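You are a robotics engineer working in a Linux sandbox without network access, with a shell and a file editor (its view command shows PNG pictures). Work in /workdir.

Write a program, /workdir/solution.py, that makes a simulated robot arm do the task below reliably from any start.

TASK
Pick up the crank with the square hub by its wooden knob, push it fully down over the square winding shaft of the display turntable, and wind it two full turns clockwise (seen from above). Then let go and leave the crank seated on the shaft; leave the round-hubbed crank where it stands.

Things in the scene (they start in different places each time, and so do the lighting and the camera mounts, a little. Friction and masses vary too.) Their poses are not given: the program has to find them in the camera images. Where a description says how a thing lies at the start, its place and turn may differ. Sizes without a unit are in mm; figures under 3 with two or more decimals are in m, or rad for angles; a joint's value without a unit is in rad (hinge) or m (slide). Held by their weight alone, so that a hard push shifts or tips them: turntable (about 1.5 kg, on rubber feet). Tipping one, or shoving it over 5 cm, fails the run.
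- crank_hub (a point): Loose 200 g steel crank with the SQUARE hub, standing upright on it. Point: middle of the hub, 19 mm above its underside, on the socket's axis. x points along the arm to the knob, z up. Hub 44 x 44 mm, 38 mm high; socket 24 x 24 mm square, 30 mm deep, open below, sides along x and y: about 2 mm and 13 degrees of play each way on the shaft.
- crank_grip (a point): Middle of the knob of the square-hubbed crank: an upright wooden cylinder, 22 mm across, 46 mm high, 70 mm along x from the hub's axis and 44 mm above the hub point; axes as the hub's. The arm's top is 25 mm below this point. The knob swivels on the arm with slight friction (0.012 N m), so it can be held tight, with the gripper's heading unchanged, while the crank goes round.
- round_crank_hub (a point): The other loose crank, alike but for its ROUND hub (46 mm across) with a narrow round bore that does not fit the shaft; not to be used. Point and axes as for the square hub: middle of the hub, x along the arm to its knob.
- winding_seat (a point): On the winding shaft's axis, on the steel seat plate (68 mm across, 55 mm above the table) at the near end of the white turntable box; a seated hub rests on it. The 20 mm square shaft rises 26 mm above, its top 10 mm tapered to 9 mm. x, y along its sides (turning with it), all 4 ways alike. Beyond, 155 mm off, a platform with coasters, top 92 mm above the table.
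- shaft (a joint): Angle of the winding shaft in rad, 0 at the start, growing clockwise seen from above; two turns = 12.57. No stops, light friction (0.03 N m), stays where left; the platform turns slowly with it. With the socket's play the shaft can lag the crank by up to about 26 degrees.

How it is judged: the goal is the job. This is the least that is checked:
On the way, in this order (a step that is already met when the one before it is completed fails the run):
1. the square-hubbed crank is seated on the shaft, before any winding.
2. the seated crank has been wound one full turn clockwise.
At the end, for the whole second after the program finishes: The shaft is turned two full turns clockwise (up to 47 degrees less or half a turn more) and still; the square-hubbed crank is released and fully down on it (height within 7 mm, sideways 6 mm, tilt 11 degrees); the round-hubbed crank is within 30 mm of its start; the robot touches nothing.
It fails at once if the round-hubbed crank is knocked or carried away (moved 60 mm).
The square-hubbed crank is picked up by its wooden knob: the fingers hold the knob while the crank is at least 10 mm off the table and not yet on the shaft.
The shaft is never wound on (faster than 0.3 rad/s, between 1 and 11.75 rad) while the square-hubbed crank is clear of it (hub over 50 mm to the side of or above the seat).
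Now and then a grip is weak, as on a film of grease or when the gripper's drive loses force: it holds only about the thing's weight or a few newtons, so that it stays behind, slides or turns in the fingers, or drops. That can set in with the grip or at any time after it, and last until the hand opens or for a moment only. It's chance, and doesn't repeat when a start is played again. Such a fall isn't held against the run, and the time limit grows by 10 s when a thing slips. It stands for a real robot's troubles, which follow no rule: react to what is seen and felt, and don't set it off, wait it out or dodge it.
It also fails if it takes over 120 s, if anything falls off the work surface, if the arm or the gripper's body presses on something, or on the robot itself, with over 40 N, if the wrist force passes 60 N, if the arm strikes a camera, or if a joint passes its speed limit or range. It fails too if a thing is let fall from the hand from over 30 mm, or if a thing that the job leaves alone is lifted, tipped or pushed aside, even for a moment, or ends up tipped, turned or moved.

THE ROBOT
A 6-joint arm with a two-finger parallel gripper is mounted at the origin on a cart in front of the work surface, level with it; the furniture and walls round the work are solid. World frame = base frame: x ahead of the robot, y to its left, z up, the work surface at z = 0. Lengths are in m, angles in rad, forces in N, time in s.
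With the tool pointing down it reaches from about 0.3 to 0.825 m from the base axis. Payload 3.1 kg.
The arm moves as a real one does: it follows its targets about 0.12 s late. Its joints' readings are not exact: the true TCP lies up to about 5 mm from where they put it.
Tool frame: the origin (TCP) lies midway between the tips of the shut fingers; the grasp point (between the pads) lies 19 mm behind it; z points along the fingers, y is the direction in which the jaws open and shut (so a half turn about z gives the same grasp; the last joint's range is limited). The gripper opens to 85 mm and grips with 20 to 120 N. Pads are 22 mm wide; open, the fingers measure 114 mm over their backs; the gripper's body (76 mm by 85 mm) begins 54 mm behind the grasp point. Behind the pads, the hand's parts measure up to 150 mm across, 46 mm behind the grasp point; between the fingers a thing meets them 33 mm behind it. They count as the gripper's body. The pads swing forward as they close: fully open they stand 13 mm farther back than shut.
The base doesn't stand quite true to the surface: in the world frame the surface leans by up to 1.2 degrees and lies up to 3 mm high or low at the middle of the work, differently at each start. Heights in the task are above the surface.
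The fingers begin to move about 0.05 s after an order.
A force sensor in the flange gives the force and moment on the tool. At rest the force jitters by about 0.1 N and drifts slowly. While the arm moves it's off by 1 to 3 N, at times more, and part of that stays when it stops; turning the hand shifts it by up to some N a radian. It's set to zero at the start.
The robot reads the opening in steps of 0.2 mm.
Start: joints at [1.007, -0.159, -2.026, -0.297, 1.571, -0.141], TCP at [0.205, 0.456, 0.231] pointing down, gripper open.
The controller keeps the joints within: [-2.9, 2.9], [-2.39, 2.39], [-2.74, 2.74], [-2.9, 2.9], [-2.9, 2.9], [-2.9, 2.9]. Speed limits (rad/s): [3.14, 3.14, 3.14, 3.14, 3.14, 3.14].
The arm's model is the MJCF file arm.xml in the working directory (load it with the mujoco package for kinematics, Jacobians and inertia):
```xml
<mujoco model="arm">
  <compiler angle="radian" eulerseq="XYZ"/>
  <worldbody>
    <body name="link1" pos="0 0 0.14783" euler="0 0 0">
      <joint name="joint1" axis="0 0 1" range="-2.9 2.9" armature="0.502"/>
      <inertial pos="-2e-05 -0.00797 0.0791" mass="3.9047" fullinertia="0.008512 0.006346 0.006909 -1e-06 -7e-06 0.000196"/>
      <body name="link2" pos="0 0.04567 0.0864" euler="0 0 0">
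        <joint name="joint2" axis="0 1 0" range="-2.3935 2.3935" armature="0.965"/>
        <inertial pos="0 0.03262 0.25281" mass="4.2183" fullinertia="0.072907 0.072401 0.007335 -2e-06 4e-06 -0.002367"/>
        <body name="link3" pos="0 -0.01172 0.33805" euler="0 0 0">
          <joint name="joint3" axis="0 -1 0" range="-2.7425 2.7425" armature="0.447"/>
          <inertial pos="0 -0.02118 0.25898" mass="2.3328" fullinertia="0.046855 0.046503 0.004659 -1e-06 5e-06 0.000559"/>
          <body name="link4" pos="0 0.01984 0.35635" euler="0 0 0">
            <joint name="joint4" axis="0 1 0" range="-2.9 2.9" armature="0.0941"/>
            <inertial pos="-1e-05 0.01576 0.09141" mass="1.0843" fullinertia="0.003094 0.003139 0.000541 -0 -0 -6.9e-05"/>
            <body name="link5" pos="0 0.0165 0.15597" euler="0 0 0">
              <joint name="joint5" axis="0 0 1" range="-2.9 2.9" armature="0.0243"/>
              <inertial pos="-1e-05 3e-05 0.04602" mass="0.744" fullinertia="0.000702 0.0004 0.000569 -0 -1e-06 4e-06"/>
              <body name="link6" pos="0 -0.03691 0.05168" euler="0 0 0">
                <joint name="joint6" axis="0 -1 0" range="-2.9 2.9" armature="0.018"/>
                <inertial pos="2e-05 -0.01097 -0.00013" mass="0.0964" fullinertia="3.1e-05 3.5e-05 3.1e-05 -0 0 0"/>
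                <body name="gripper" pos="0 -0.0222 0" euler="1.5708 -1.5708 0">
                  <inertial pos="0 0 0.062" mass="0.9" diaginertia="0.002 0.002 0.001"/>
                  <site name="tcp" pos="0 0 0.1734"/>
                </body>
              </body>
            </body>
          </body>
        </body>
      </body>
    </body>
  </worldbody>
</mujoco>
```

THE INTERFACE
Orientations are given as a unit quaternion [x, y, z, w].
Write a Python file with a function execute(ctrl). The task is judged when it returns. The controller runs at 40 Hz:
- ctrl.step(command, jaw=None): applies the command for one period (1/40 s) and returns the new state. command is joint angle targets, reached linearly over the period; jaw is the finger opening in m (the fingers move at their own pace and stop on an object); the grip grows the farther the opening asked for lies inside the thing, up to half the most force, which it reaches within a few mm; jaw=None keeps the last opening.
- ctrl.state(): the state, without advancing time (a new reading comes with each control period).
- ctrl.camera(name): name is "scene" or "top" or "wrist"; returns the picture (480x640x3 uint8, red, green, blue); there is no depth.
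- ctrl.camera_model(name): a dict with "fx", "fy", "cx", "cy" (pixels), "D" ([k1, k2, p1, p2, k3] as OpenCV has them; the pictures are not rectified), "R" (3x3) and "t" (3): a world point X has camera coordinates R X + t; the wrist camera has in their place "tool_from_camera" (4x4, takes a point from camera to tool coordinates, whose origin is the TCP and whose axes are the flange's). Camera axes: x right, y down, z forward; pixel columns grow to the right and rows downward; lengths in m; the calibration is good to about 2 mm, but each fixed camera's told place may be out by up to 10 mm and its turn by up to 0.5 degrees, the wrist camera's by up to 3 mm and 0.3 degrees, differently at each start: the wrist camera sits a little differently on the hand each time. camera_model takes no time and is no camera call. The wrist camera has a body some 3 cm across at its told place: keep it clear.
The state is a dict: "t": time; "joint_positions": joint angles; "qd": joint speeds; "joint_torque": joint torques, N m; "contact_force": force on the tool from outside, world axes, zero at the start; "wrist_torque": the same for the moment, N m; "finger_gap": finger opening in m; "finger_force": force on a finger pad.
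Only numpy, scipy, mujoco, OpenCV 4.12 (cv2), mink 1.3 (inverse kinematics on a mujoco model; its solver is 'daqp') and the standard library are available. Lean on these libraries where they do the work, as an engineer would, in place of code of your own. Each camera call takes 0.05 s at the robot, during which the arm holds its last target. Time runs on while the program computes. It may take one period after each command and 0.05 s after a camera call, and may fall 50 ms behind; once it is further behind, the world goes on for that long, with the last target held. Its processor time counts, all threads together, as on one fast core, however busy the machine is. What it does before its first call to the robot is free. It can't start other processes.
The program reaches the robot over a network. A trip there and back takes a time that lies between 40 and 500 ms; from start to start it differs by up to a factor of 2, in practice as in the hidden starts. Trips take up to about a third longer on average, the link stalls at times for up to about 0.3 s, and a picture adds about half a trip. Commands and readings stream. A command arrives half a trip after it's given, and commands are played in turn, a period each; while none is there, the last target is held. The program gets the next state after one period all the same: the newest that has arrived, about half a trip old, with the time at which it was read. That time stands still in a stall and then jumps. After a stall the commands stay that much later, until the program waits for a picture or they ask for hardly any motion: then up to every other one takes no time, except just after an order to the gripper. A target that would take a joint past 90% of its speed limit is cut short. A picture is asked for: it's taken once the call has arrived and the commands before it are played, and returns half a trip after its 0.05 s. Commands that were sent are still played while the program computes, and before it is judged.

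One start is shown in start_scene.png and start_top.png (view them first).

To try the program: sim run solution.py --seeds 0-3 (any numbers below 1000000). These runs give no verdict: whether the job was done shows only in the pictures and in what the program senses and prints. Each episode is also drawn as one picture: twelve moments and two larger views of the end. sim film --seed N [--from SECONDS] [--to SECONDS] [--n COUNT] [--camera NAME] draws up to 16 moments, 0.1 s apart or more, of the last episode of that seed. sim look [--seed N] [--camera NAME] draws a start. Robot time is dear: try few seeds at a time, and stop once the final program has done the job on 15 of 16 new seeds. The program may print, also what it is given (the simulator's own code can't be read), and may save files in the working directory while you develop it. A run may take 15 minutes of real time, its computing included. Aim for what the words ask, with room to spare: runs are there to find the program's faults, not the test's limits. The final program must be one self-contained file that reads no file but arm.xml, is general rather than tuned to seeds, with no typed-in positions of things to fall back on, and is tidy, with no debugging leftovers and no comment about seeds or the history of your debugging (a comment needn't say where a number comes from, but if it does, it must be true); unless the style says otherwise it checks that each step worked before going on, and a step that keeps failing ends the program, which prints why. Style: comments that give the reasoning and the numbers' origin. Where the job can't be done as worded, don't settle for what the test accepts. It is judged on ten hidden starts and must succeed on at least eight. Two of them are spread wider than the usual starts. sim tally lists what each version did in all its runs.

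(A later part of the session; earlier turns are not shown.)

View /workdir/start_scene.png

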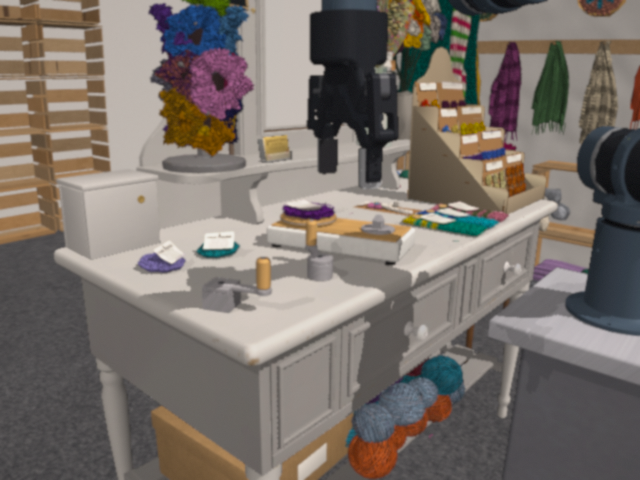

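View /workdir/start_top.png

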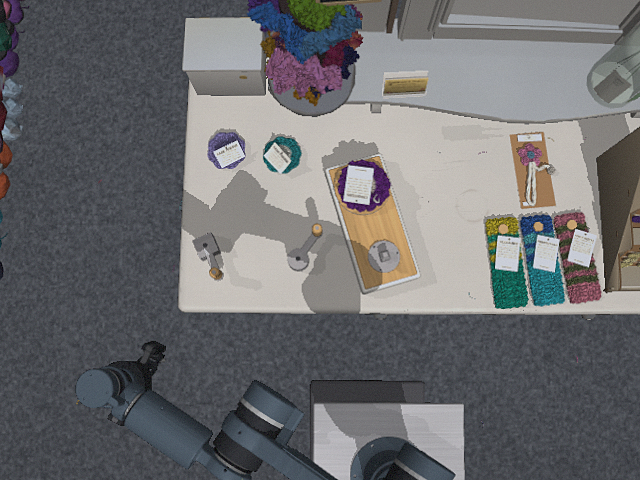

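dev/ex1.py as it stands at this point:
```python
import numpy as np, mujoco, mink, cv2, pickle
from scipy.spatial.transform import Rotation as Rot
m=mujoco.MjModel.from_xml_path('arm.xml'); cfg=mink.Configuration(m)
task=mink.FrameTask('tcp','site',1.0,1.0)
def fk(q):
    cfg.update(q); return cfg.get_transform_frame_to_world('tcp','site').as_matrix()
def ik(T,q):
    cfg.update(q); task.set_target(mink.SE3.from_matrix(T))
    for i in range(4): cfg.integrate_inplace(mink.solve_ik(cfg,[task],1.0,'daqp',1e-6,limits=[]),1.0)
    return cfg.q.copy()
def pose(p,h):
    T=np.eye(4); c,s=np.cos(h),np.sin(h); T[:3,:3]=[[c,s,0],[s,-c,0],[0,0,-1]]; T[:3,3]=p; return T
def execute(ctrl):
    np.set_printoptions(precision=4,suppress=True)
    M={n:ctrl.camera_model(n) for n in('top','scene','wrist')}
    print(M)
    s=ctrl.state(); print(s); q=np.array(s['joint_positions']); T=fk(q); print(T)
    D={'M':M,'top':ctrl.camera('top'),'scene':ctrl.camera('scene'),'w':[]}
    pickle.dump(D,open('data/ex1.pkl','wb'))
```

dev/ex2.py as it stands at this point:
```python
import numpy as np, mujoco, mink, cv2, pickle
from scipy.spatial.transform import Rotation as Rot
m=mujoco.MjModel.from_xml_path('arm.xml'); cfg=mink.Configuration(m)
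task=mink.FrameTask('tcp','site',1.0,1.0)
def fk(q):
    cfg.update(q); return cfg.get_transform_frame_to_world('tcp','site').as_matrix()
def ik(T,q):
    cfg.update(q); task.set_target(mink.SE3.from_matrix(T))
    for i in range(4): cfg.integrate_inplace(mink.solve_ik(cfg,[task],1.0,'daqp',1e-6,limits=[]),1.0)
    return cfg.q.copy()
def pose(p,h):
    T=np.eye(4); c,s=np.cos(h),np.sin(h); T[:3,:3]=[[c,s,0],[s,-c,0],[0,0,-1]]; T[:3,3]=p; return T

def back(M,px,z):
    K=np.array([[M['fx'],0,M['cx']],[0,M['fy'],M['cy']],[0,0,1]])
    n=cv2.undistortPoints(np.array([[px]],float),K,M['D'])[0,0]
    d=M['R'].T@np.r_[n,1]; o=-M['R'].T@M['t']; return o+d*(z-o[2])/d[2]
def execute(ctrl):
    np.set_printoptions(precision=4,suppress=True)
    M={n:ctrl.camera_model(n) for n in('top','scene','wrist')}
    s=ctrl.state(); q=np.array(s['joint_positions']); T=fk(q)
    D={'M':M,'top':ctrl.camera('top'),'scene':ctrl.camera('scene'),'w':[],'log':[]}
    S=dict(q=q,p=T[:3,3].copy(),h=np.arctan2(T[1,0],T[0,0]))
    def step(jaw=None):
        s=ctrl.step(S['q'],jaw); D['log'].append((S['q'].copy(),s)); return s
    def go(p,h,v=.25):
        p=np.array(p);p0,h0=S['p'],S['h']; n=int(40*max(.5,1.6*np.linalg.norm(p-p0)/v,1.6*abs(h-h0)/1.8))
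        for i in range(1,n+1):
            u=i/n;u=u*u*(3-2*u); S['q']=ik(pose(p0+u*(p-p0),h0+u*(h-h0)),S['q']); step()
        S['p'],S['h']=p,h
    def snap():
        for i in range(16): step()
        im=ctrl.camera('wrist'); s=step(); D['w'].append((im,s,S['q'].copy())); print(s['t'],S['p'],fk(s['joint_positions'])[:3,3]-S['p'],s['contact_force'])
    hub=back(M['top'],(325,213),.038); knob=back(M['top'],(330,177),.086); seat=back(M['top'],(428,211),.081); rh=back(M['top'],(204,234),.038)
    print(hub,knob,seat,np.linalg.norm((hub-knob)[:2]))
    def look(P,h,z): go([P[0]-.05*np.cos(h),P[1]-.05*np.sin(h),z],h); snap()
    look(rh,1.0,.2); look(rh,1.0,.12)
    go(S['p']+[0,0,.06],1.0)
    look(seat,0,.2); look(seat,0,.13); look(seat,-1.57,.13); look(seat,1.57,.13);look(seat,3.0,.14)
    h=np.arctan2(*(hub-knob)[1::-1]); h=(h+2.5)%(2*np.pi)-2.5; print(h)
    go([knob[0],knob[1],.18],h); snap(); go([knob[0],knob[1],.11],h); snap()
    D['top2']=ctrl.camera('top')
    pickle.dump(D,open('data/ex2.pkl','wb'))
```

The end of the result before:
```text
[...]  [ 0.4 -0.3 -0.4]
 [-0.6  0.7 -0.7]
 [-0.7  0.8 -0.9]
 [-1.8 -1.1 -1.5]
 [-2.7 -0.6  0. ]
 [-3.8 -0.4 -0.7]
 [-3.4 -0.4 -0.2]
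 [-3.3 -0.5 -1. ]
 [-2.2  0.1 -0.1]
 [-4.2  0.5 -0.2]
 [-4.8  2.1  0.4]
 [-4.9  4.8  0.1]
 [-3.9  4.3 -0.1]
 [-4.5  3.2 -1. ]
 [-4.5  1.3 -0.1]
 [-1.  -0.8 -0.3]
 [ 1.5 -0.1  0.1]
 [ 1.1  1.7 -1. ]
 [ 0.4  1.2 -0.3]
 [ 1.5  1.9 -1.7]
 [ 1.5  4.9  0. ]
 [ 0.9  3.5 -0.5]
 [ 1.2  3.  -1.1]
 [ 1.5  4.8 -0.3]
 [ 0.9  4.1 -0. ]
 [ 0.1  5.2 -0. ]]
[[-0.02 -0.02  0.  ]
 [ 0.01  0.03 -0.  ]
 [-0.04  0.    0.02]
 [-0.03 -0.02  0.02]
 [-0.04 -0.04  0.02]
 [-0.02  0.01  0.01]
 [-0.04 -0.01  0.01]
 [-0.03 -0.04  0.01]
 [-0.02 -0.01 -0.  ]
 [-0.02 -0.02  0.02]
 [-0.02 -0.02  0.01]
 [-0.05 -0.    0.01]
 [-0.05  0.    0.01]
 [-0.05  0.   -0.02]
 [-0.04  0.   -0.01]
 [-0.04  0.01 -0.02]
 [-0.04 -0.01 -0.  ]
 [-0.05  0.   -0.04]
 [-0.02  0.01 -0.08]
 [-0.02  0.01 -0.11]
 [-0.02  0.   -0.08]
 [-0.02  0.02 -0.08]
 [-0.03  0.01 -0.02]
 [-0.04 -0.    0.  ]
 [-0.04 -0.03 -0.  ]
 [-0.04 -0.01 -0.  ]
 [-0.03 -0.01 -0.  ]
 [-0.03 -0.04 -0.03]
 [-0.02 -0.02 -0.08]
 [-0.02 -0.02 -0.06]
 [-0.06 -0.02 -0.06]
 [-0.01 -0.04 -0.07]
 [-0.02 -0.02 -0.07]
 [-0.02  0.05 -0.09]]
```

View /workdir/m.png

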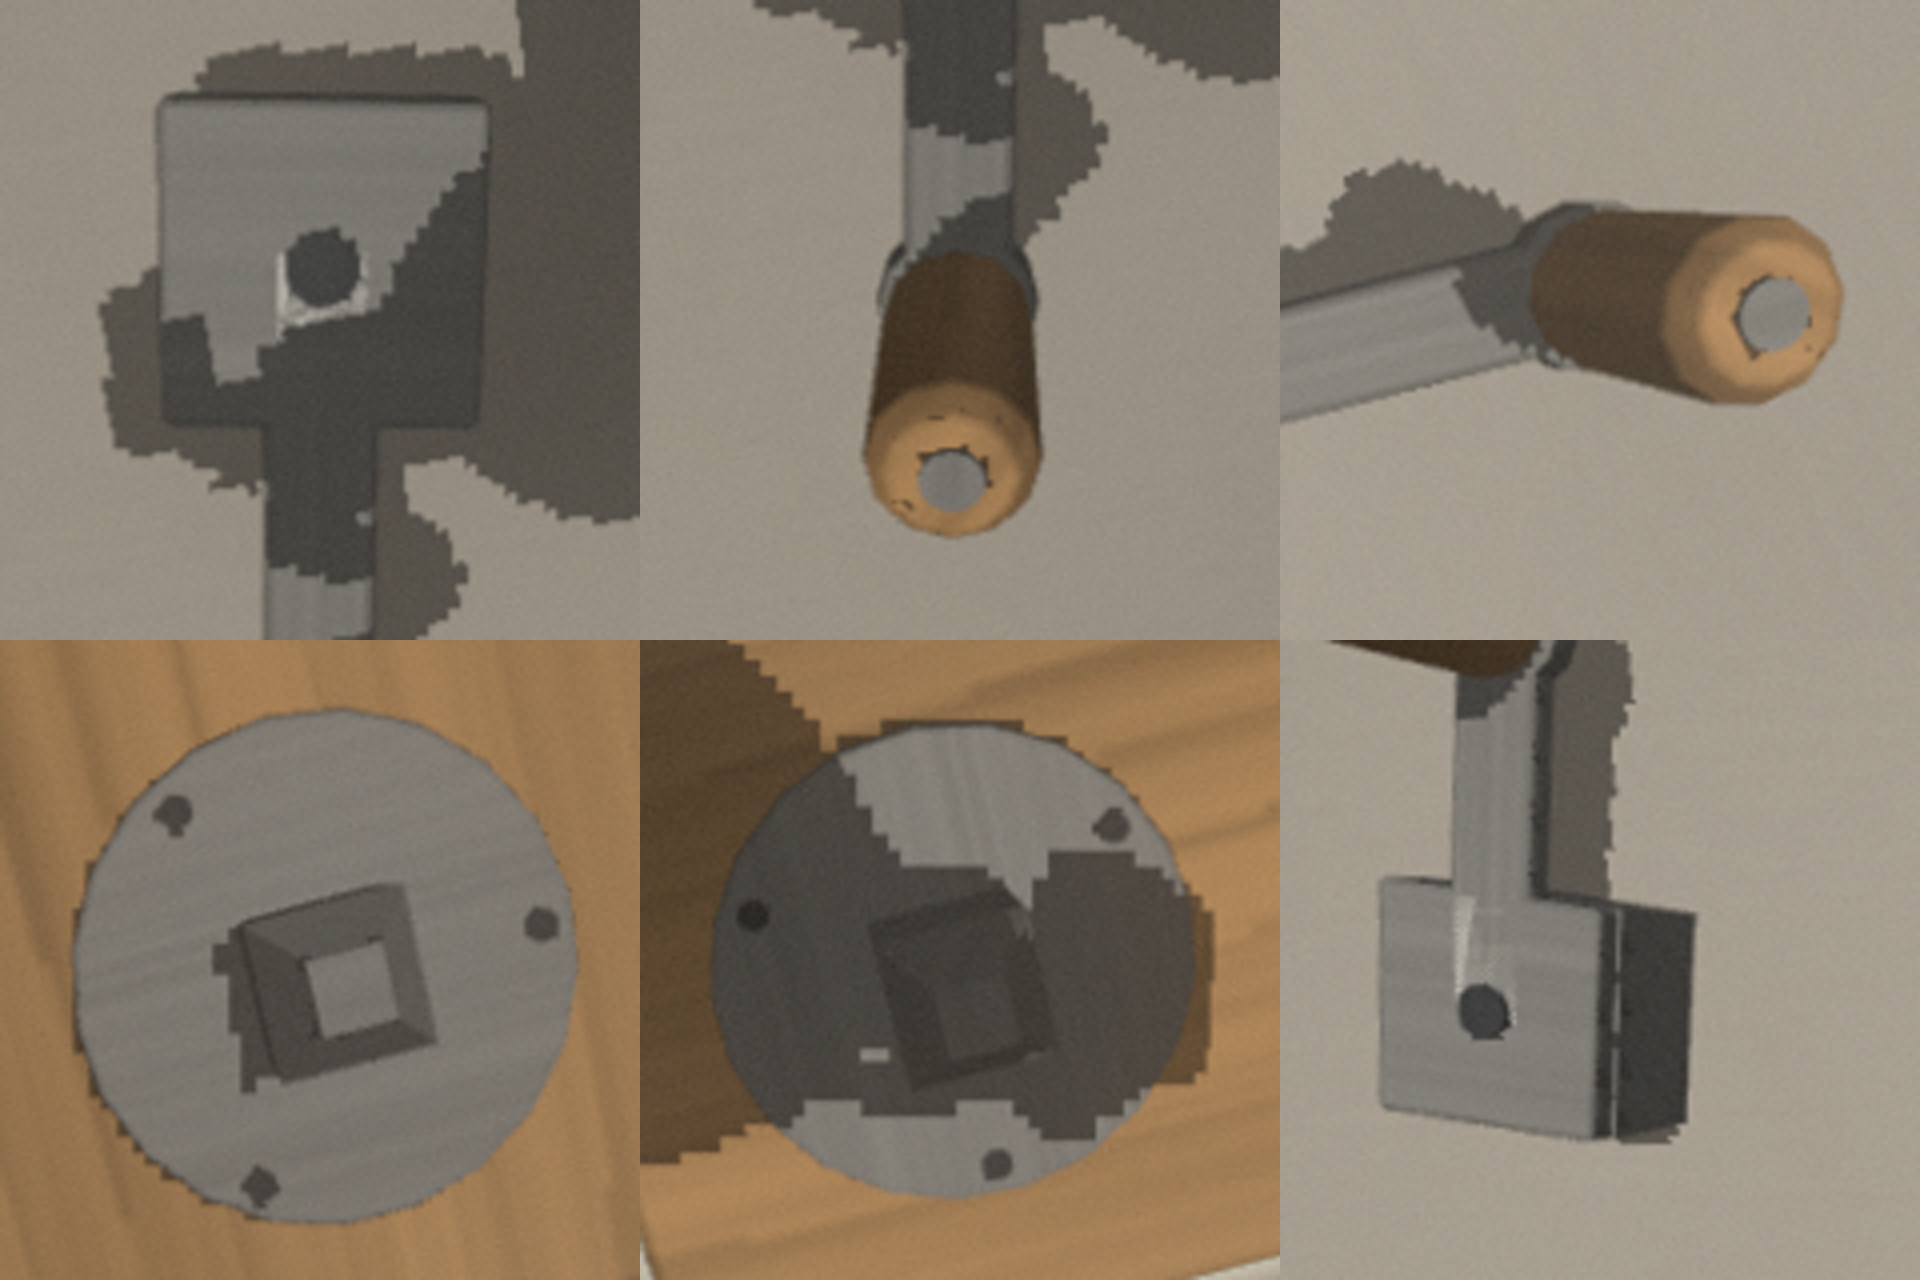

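```bash
cd /workdir; for s in $(seq 10 33); do sim look --seed $s --camera top >/dev/null; done; ls pics | wc -l
cat > dev/vision.py <<'E'
import cv2
import mink
import mujoco
import numpy as np
from scipy.optimize import least_squares
from scipy.spatial.transform import Rotation

cv2.setNumThreads(1)
MM = 1e-3
UP = np.array([0.0, 0.0, 1.0])

# Sizes from the task description. A crank's frame has its origin in the middle of the hub's
# underside, so that a seated crank has the position of the seat.
ARM = 70 * MM
HUB_TOP = 38 * MM
KNOB = np.array([ARM, 0.0, 63 * MM])
KNOB_TOP = 86 * MM
KNOB_WIDTH = 22 * MM
SEAT_HEIGHT = 55 * MM
SHAFT_LENGTH = 26 * MM


def unit(angle):
    return np.array([np.cos(angle), np.sin(angle), 0.0])


def wrap(angle, period=2 * np.pi):
    return (angle + period / 2) % period - period / 2


def flat(vector):
    """Length of the horizontal part."""
    return np.linalg.norm(np.asarray(vector)[..., :2], axis=-1)


def rotation(pose):
    """A thing's pose is (x, y, z, yaw, lean about x, lean about y); rows may hold many."""
    turn, lean = np.zeros((2,) + pose.shape[:-1] + (3,))
    turn[..., 2], lean[..., :2] = pose[..., 3], pose[..., 4:]
    return (Rotation.from_rotvec(lean) * Rotation.from_rotvec(turn)).as_matrix()


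def knob_of(pose):
    return pose[:3] + rotation(pose) @ KNOB


# ---------------------------------------------------------------------------- edge models

ANY, DARK_INSIDE, GREY_INSIDE, WOOD_INSIDE = range(4)


def circle(x, z, radius, count, start=0.0):
    """Points and tangents, anticlockwise from above; arguments in mm."""
    angles = np.linspace(start, 2 * np.pi - start, count, endpoint=start > 0)
    return (np.array([(radius * unit(a) + [x, 0, z]) * MM for a in angles]),
            np.array([unit(a + np.pi / 2) for a in angles]))


def square(z, half, spots):
    """Points at the given places along each of the four sides, and tangents; in mm."""
    sides = [(unit(a), unit(a + np.pi / 2), s) for a in np.arange(4) * np.pi / 2 for s in spots]
    return (np.array([(half * out + s * along + z * UP) * MM for out, along, s in sides]),
            np.array([along for _, along, _ in sides]))


class Model:
    """A thing's edges seen from above, as parts: name=((points, tangents), kind, weight)."""

    def __init__(self, **parts):
        edges, kinds, weights = zip(*parts.values())
        counts = [len(points) for points, _ in edges]
        self.points, self.tangents = (np.vstack(rows) for rows in zip(*edges))
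        self.part = np.repeat(list(parts), counts)
        self.kind = np.repeat(kinds, counts)
        self.weight = np.repeat(weights, counts)


def crank_model(outline):
    # The dark dot on the hub (10 mm), the steel cap on the knob (8 mm), the arm's width (15 mm)
    # and the knob's bevel (3 mm) were measured in wrist pictures. Dot and cap are symmetric, so
    # blur and bevels do not shift them: they weigh most in a fit.
    arm = (np.array([[x, y, 38] for x in range(27, 53, 5) for y in (-7.5, 7.5)]) * MM,
           np.tile([1.0, 0.0, 0.0], (12, 1)))
    return Model(dot=(circle(0, 39, 5, 16), DARK_INSIDE, 1.0),
                 cap=(circle(70, 87, 4, 16), GREY_INSIDE, 1.0),
                 rim=(circle(70, 83, 11, 12), WOOD_INSIDE, 0.0),
                 arm=(arm, ANY, 0.4),
                 hub=(outline, ANY, 0.5))


SQUARE_CRANK = crank_model(square(37.5, 21.6, (-19, -16, -13, -10, 10, 13, 16, 19)))
ROUND_CRANK = crank_model(circle(0, 37.5, 22.6, 32, start=0.45))
SEAT = Model(plate=(circle(0, 0, 34, 40), GREY_INSIDE, 1.0),
             shaft=(square(16, 10, (-8, -5, -2, 2, 5, 8)), ANY, 0.6),
             tip=(square(26, 4.5, (-2.5, 0, 2.5)), ANY, 0.6))


# ---------------------------------------------------------------------------------- vision

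class View:
    """A picture and its camera, reduced to two channels in which shadows do little harm: log
    brightness (an edge has the same step in light and shade) and 'wood', the red-blue balance."""

    NOISE = 0.02    # gradients per pixel well under this are sensor noise

    def __init__(self, picture, lens, camera_from_world):
        self.lens, self.camera_from_world = lens, camera_from_world
        rgb = cv2.GaussianBlur(picture.astype(np.float32), (0, 0), 0.7) + 8
        total = rgb[..., 0] + rgb[..., 1] + rgb[..., 2]
        wood = 3 * np.maximum((rgb[..., 0] - rgb[..., 2]) / total, -0.05)
        self.channels = cv2.merge([np.log(total), wood])
        self.gradient = cv2.merge([cv2.Sobel(self.channels, -1, dx, 1 - dx, scale=1 / 8)
                                   for dx in (1, 0)])

    def project(self, points):
        """As cv2.projectPoints, whose unwanted Jacobians make it too slow for searching."""
        local = points @ self.camera_from_world[:3, :3].T + self.camera_from_world[:3, 3]
        x, y = (np.clip(local[..., i] / local[..., 2], -1.2, 1.2) for i in (0, 1))
        k1, k2, p1, p2, k3 = self.lens["D"]
        r2 = x * x + y * y
        radial = 1 + r2 * (k1 + r2 * (k2 + r2 * k3))
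        u = x * radial + 2 * p1 * x * y + p2 * (r2 + 2 * x * x)
        v = y * radial + 2 * p2 * x * y + p1 * (r2 + 2 * y * y)
        return np.stack([self.lens["fx"] * u + self.lens["cx"],
                         self.lens["fy"] * v + self.lens["cy"]], -1)

    @staticmethod
    def sample(image, pixels):
        return cv2.remap(image, pixels.astype(np.float32), None, cv2.INTER_LINEAR)

    def outline(self, model, poses):
        """Pixels and outward normals of the model's edge points, a row for each pose."""
        turned = rotation(poses).transpose(0, 2, 1)
        points = model.points @ turned + poses[:, None, :3]
        pixels = self.project(points)
        along = self.project(points + model.tangents @ turned * MM) - pixels
        along /= np.linalg.norm(along, axis=-1, keepdims=True) + 1e-9
        return pixels, np.stack([-along[..., 1], along[..., 0]], -1)

    def edges(self, model, pixels, normals):
        """At each point, the strength of the expected kind of edge, and how well the gradient's
        direction agrees with it (-1 to 1; about 0 both on blank and on textured ground)."""
        gradient = self.sample(self.gradient, pixels)
        gx, gy = gradient[..., :2], gradient[..., 2:]
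        across = gx * normals[..., :1] + gy * normals[..., 1:]
        power = gx * gx + gy * gy
        across2, power2 = (across ** 2).sum(-1), power.sum(-1)
        signed = np.choose(model.kind, [0, across[..., 0], across[..., 1], -across[..., 1]])
        own = np.where(model.kind == DARK_INSIDE, power[..., 0], power[..., 1])
        unsigned = model.kind == ANY
        return (np.where(unsigned, np.sqrt(across2), signed),
                np.where(unsigned, (2 * across2 - power2) / (power2 + self.NOISE ** 2),
                         signed / np.sqrt(own + self.NOISE ** 2)))

    def match(self, model, poses, part=None):
        """Mean agreement of the model, or of one part, for each pose."""
        agreement = self.edges(model, *self.outline(model, np.atleast_2d(poses)))[1]
        return agreement[:, slice(None) if part is None else model.part == part].mean(1)

    def spots(self, channel, centre, span, inner, outer, count):
        """The best places within span of the centre, at its height, where the channel is lower
        on a ring of radius inner than on one of radius outer, in nearly every direction."""
        cell = outer / 6 if inner < outer / 2 else outer / 16
        steps = np.arange(-span, span, cell)
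        grid = centre + np.stack(np.broadcast_arrays(steps[:, None], steps, 0.0), -1)
        plan = self.sample(self.channels, self.project(grid))[..., channel]

        def shifted(offset):
            return np.roll(plan, np.rint(offset[:2] / cell).astype(int), (0, 1))

        rises = np.sort([shifted(outer * unit(a)) - shifted(inner * unit(a))
                         for a in np.arange(8) * np.pi / 4], axis=0)
        response = cv2.GaussianBlur(rises[1] + rises[2], (0, 0), 0.8)
        response[(flat(grid) > 0.85) | (flat(grid) < 0.25)] = 0     # out of the arm's reach
        peaks = (response == cv2.dilate(response, np.ones((7, 7)))) & (response > 0.05)
        return grid[peaks][np.argsort(-response[peaks])[:count]]


def fit(model, views, pose, height_slack=5 * MM, lean_slack=0.015):
    """Pull the model onto the nearest edges in all views. Height and lean show only weakly from
    above, so they are tied to the first guess with the given standard deviations."""
    guess, slack = pose.copy(), np.array([0.05, 0.05, height_slack, 1.0, lean_slack, lean_slack])
    for reach in (4.0, 2.5, 1.5):
        offsets = np.arange(-reach, reach + 0.01, 0.25)
        targets = []
        for view in views:
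            pixels, normals = view.outline(model, pose[None])
            strength, agreement = view.edges(model, pixels + offsets[:, None, None] * normals,
                                             normals)
            best = (strength * np.exp(-0.5 * (offsets[:, None] / reach) ** 2)).argmax(0)
            trust = np.maximum(agreement[best, np.arange(len(best))], 0) ** 2 * model.weight
            targets.append((view, pixels[0] + offsets[best, None] * normals[0],
                            normals[0] * trust[:, None]))

        def residuals(p):
            points = model.points @ rotation(p).T + p[:3]
            misses = np.concatenate([((view.project(points) - pixels) * normals).sum(1)
                                     for view, pixels, normals in targets])
            return np.r_[0.6 * np.arctan(misses / 0.6), (p - guess) / slack]    # caps outliers

        pose = least_squares(residuals, pose, method="lm", x_scale=[MM] * 3 + [0.02] * 3,
                             max_nfev=40).x
    return pose


def upright(positions, yaws):
    """Every combination of the positions and yaws, as poses."""
    return np.array([[*p, yaw, 0.0, 0.0] for p in positions for yaw in yaws]).reshape(-1, 6)


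def best_fits(model, view, poses, count):
    """(match, pose) of the best few of the guesses after fitting, best first."""
    fitted = [fit(model, [view], pose) for pose in
              poses[np.argsort(-view.match(model, poses))[:count]]] if len(poses) else []
    return sorted(((view.match(model, p)[0], p) for p in fitted), key=lambda found: -found[0])


def find_seat(view, near, span):
    """The seat is a grey disc in the turntable's wooden deck."""
    spots = view.spots(1, near, span, 28 * MM, 40 * MM, 6)
    found = best_fits(SEAT, view, upright(spots, np.radians(np.arange(0, 90, 6))), 2)
    return found[0] if found else None


def find_cranks(view, near, span):
    """Cranks standing at the height of near, as (match, pose, squareness), best first. Each dark
    dot is tried as a hub, with the arm in every direction."""
    found = []
    spots = view.spots(0, near + HUB_TOP * UP, span, 0.0, 9 * MM, 40) - HUB_TOP * UP
    for spot in spots:
        poses = upright([spot], np.radians(np.arange(0, 360, 3)))
        scores = np.array([view.match(model, poses) for model in (SQUARE_CRANK, ROUND_CRANK)])
        shape, best = np.unravel_index(scores.argmax(), scores.shape)
        found.append((scores.max(), poses[best], (SQUARE_CRANK, ROUND_CRANK)[shape]))
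    cranks = []
    for _, pose, model in sorted(found, key=lambda f: -f[0])[:4]:
        pose = fit(model, [view], pose)
        squareness = (view.match(SQUARE_CRANK, pose, "hub") - view.match(ROUND_CRANK, pose, "hub"))
        cranks.append((view.match(model, pose)[0], pose, squareness[0]))
    return sorted(cranks, key=lambda crank: -crank[0])
E
cat > dev/t1.py <<'E'
import sys,pickle,time,glob; sys.path.insert(0,'dev')
from vision import *
from ex1 import fk
np.set_printoptions(precision=4,suppress=True,linewidth=200)
D=pickle.load(open('data/ex2.pkl','rb'));M=D['M']
T=np.eye(4);T[:3,:3]=M['top']['R'];T[:3,3]=M['top']['t']
def draw(im,v,model,p,c):
    for u in v.outline(model,p[None])[0][0]: cv2.circle(im,tuple(np.rint(u*16).astype(int)),6,c,-1,cv2.LINE_AA,4)
O=[]
for f in ['start_top.png']+[f'pics/look_{i}.png' for i in list(range(1,7))+list(range(8,32))]:
    im=cv2.imread(f); t=time.process_time(); v=View(im[:,:,::-1],M['top'],T)
    s=find_seat(v,np.array([.55,0,.055]),.55); C=find_cranks(v,np.array([.55,0,0]),.55)
    print(f[-8:],'%.2f'%(time.process_time()-t),'seat %.2f'%s[0],s[1][:4],' | '.join('%.2f sq%.2f %s'%(c[0],c[2],c[1][:2]) for c in C[:3]), 'kk %.3f'%flat(knob_of(C[0][1])-knob_of(C[1][1])))
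    draw(im,v,SEAT,s[1],(0,0,255))
    for c in C[:2]: draw(im,v,SQUARE_CRANK if c[2]>0 else ROUND_CRANK,c[1],(0,0,255) if c[2]>0 else (255,0,0))
    O.append(im[100:320,160:480])
cv2.imwrite('m.png',np.vstack([np.hstack(O[i:i+6]) for i in range(0,30,6)]))
V=[View(w[0],M['wrist'],np.linalg.inv(fk(w[1]['joint_positions'])@M['wrist']['tool_from_camera'])) for w in D['w']]
for i in range(2,7):
    t=time.process_time();s=find_seat(V[i],np.array([.514,-.06,.055]),.08);print(i,s,time.process_time()-t)
print(fit(SEAT,V[2:4],s[1]))
for i,n in((0,(.48,.4,0)),(1,(.48,.4,0)),(7,(.52,.15,0)),(8,(.52,.15,0))):
    t=time.process_time();C=find_cranks(V[i],np.array(n),.08);print(i,C[:2],time.process_time()-t)
E
python dev/t1.py
```

View /workdir/m.png

```text
32
_top.png 0.74 seat 0.80 [0.4263 0.0285 0.0548 0.2397] 0.84 sq-0.53 [0.4254 0.205 ] | 0.75 sq0.08 [0.4597 0.3986] | 0.51 sq-0.31 [ 0.544 -0.293] kk 0.224
ok_1.png 0.82 seat 0.82 [ 0.5181 -0.0652  0.0548  0.3539] 0.86 sq-0.64 [0.4849 0.4017] | 0.85 sq0.23 [0.5216 0.147 ] | 0.44 sq0.24 [0.4819 0.3783] kk 0.249
ok_2.png 0.71 seat 0.73 [ 0.482  -0.0441  0.0548 -0.1973] 0.86 sq-0.53 [0.4037 0.1772] | 0.79 sq0.19 [0.451  0.3496] | 0.44 sq-0.35 [0.0972 0.322 ] kk 0.215
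ok_3.png 0.92 seat 0.87 [ 0.4593 -0.0422  0.0547 -0.0634] 0.72 sq0.21 [0.5482 0.3485] | 0.70 sq-0.38 [0.4333 0.207 ] | 0.45 sq-0.22 [0.4936 0.2292] kk 0.078
ok_4.png 1.09 seat 0.88 [ 0.4059 -0.0618  0.0547  1.3996] 0.86 sq-0.50 [0.4123 0.4291] | 0.84 sq0.15 [0.5098 0.2913] | 0.49 sq0.14 [0.4135 0.4044] kk 0.085
ok_5.png 0.63 seat 0.84 [0.3991 0.0099 0.0547 1.5976] 0.82 sq0.27 [0.4888 0.3056] | 0.77 sq-0.55 [0.3685 0.2456] | 0.50 sq-0.08 [0.4648 0.2976] kk 0.119
ok_6.png 1.89 seat 0.80 [ 0.4956 -0.0192  0.0547  1.632 ] 0.72 sq0.15 [0.4906 0.3325] | 0.59 sq-0.04 [0.4613 0.2003] | 0.44 sq-0.30 [0.0916 0.3439] kk 0.077
ok_8.png 0.67 seat 0.78 [ 0.466  -0.0514  0.0548  1.5846] 0.84 sq-0.50 [0.4606 0.3754] | 0.82 sq0.12 [0.3878 0.3461] | 0.44 sq0.11 [ 0.6324 -0.2653] kk 0.157
ok_9.png 0.57 seat 0.70 [ 0.3853 -0.0025  0.055   1.2279] 0.79 sq0.14 [0.5638 0.1246] | 0.78 sq-0.54 [0.4086 0.3586] | 0.42 sq-0.32 [0.0685 0.3159] kk 0.281
k_10.png 2.47 seat 0.89 [0.4068 0.0596 0.0546 1.4407] 0.74 sq-0.40 [0.3952 0.3765] | 0.68 sq0.00 [0.5694 0.3107] | 0.46 sq0.14 [ 0.3372 -0.4355] kk 0.052
k_11.png 1.40 seat 0.85 [ 0.4144 -0.0166  0.0548  1.3955] 0.84 sq-0.60 [0.4467 0.364 ] | 0.77 sq0.24 [0.4807 0.2896] | 0.44 sq0.22 [0.4488 0.3418] kk 0.138
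k_12.png 0.96 seat 0.80 [ 0.4746 -0.0466  0.0548  0.1272] 0.83 sq-0.54 [0.4069 0.4124] | 0.82 sq0.24 [0.4126 0.2844] | 0.44 sq0.11 [0.4084 0.3885] kk 0.115
k_13.png 0.66 seat 0.82 [ 0.4659 -0.0225  0.0547  1.2507] 0.80 sq0.07 [0.3996 0.3132] | 0.72 sq-0.30 [0.4771 0.4112] | 0.44 sq-0.53 [0.0849 0.3353] kk 0.137
k_14.png 1.40 seat 0.84 [ 0.4549 -0.0415  0.0547 -0.0969] 0.79 sq-0.50 [0.4038 0.3453] | 0.73 sq0.04 [0.5235 0.1507] | 0.45 sq-0.05 [ 0.6441 -0.0215] kk 0.229
k_15.png 0.89 seat 0.84 [ 0.5091 -0.0122  0.0548  1.4199] 0.89 sq-0.66 [0.4179 0.3679] | 0.81 sq0.13 [0.3934 0.1569] | 0.47 sq-0.29 [0.0827 0.3226] kk 0.137
k_16.png 0.72 seat 0.84 [ 0.4552 -0.0412  0.0547  1.4624] 0.90 sq-0.68 [0.4729 0.3566] | 0.76 sq0.12 [0.3926 0.1821] | 0.44 sq0.05 [ 0.3621 -0.4634] kk 0.208
k_17.png 0.68 seat 0.86 [0.4732 0.0902 0.0547 1.4731] 0.84 sq-0.53 [0.4426 0.3851] | 0.77 sq0.25 [0.4165 0.2761] | 0.44 sq0.18 [0.4428 0.3612] kk 0.086
k_18.png 1.66 seat 0.66 [ 0.425  -0.031   0.0549 -0.0733] 0.83 sq-0.62 [0.4717 0.239 ] | 0.80 sq0.21 [0.4225 0.3835] | 0.46 sq-0.22 [ 0.5635 -0.2831] kk 0.152
k_19.png 0.68 seat 0.77 [0.4088 0.0253 0.0547 1.0633] 0.88 sq-0.61 [0.4745 0.2182] | 0.76 sq0.19 [0.456  0.4132] | 0.38 sq0.04 [ 0.3242 -0.433 ] kk 0.170
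k_20.png 0.90 seat 0.85 [ 0.3854 -0.0889  0.0547 -0.1057] 0.83 sq0.13 [0.4054 0.2503] | 0.80 sq-0.50 [0.3938 0.3871] | 0.43 sq-0.30 [ 0.5705 -0.0427] kk 0.224
k_21.png 1.72 seat 0.70 [ 0.4566 -0.0565  0.0549  1.3075] 0.82 sq0.15 [0.5433 0.1409] | 0.79 sq-0.37 [0.4165 0.4133] | 0.52 sq-0.31 [ 0.5454 -0.2758] kk 0.254
k_22.png 0.93 seat 0.81 [ 0.4799  0.0057  0.0547 -0.1363] 0.74 sq0.09 [0.5408 0.2952] | 0.62 sq-0.12 [0.488  0.1837] | 0.47 sq0.16 [ 0.3651 -0.4737] kk 0.186
k_23.png 1.46 seat 0.74 [ 0.4462 -0.0232  0.0549  1.5043] 0.80 sq-0.46 [0.4006 0.2151] | 0.77 sq0.07 [0.4318 0.2892] | 0.46 sq-0.32 [0.0876 0.3297] kk 0.159
k_24.png 0.94 seat 0.82 [ 0.4241 -0.0999  0.0548  0.0402] 0.92 sq-0.62 [0.5005 0.3946] | 0.83 sq0.22 [0.4121 0.2646] | 0.44 sq0.04 [ 0.353  -0.4506] kk 0.148
k_25.png 1.98 seat 0.77 [ 0.4068 -0.0763  0.0548  1.4923] 0.85 sq0.22 [0.5516 0.1426] | 0.80 sq-0.57 [0.4909 0.3513] | 0.49 sq0.17 [ 0.3558 -0.4274] kk 0.282
k_26.png 1.03 seat 0.78 [ 0.5036 -0.0568  0.0548  1.1968] 0.80 sq-0.58 [0.501  0.3971] | 0.78 sq0.15 [0.3861 0.2275] | 0.43 sq0.16 [ 0.3679 -0.4404] kk 0.301
k_27.png 1.92 seat 0.88 [ 0.3941 -0.0084  0.0547  1.3149] 0.90 sq-0.67 [0.4695 0.3915] | 0.79 sq0.17 [0.4942 0.1511] | 0.44 sq-0.22 [ 0.5796 -0.0774] kk 0.216
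k_28.png 0.90 seat 0.80 [0.4272 0.0234 0.0548 1.6499] 0.84 sq0.31 [0.457  0.3981] | 0.75 sq-0.51 [0.4762 0.191 ] | 0.48 sq-0.39 [ 0.5525 -0.2936] kk 0.198
k_29.png 0.69 seat 0.76 [ 0.4953 -0.0747  0.0548  1.655 ] 0.79 sq-0.43 [0.4767 0.3702] | 0.79 sq0.11 [0.5286 0.2058] | 0.43 sq-0.17 [ 0.6109 -0.3041] kk 0.070
k_30.png 2.79 seat 0.82 [ 0.4248 -0.0807  0.0547  1.5461] 0.76 sq0.25 [0.4153 0.3167] | 0.75 sq-0.32 [0.4638 0.2476] | 0.45 sq-0.25 [0.5276 0.2477] kk 0.161
k_31.png 0.67 seat 0.74 [ 0.4433 -0.0988  0.0547  1.6076] 0.83 sq-0.60 [0.4028 0.3683] | 0.82 sq0.27 [0.4123 0.0593] | 0.43 sq0.08 [0.372 0.124] kk 0.270
2 (np.float64(0.9138027581157092), array([ 0.5297, -0.0768,  0.0549,  0.2665,  0.0039,  0.0037])) 0.07324657800000267
3 (np.float64(0.8901868652647655), array([ 0.5283, -0.0783,  0.0549,  0.2631,  0.0024,  0.0034])) 0.07618084599999975
4 (np.float64(0.8908271477096571), array([ 0.5337, -0.08  ,  0.0561,  0.263 , -0.0034,  0.0016])) 0.07055249799999785
5 (np.float64(0.8383188071735649), array([ 0.5263, -0.0828,  0.0552,  0.2764,  0.0014,  0.0045])) 0.0578652720000008
6 (np.float64(0.8237575815578206), array([ 0.5292, -0.0839,  0.0551,  0.2707,  0.0011,  0.0053])) 0.07372697699999975
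[ 0.5287 -0.0786  0.0559  0.2066  0.0046  0.0117]
0 [(np.float64(0.8904561273704598), array([ 0.4925,  0.3944,  0.0039,  5.969 , -0.0015,  0.0029]), np.float64(-0.7074974542307858)), (np.float64(0.18445962812217595), array([ 0.5571,  0.3667,  0.0001,  2.6755, -0.    , -0.0003]), np.float64(-0.03964102179743971))] 0.4082095670000001
1 [(np.float64(0.8764332278838332), array([ 0.4927,  0.3917,  0.0026,  5.9719, -0.0029, -0.0013]), np.float64(-0.7595108648802769)), (np.float64(0.20185667341580896), array([ 0.4483,  0.4771, -0.0026,  3.1435, -0.0001, -0.0001]), np.float64(0.27602929109268465))] 0.3541725170000021
7 [(np.float64(0.8909430703001763), array([ 0.5342,  0.1303,  0.0023,  6.1034, -0.0044, -0.0003]), np.float64(0.4315443778936917)), (np.float64(0.17385196156770857), array([ 0.5097,  0.1394, -0.0003,  5.714 , -0.0001,  0.0003]), np.float64(0.06997021481335963))] 0.2689571639999997
8 [(np.float64(0.8844270412586295), array([ 0.533 ,  0.1308,  0.0015,  6.1052, -0.0026, -0.0034]), np.float64(0.4958641894008218)), (np.float64(0.20623703410951216), array([ 0.5416,  0.1094, -0.0028,  5.6274, -0.0001,  0.0001]), np.float64(0.06706504092674016))] 0.4663667359999977
```

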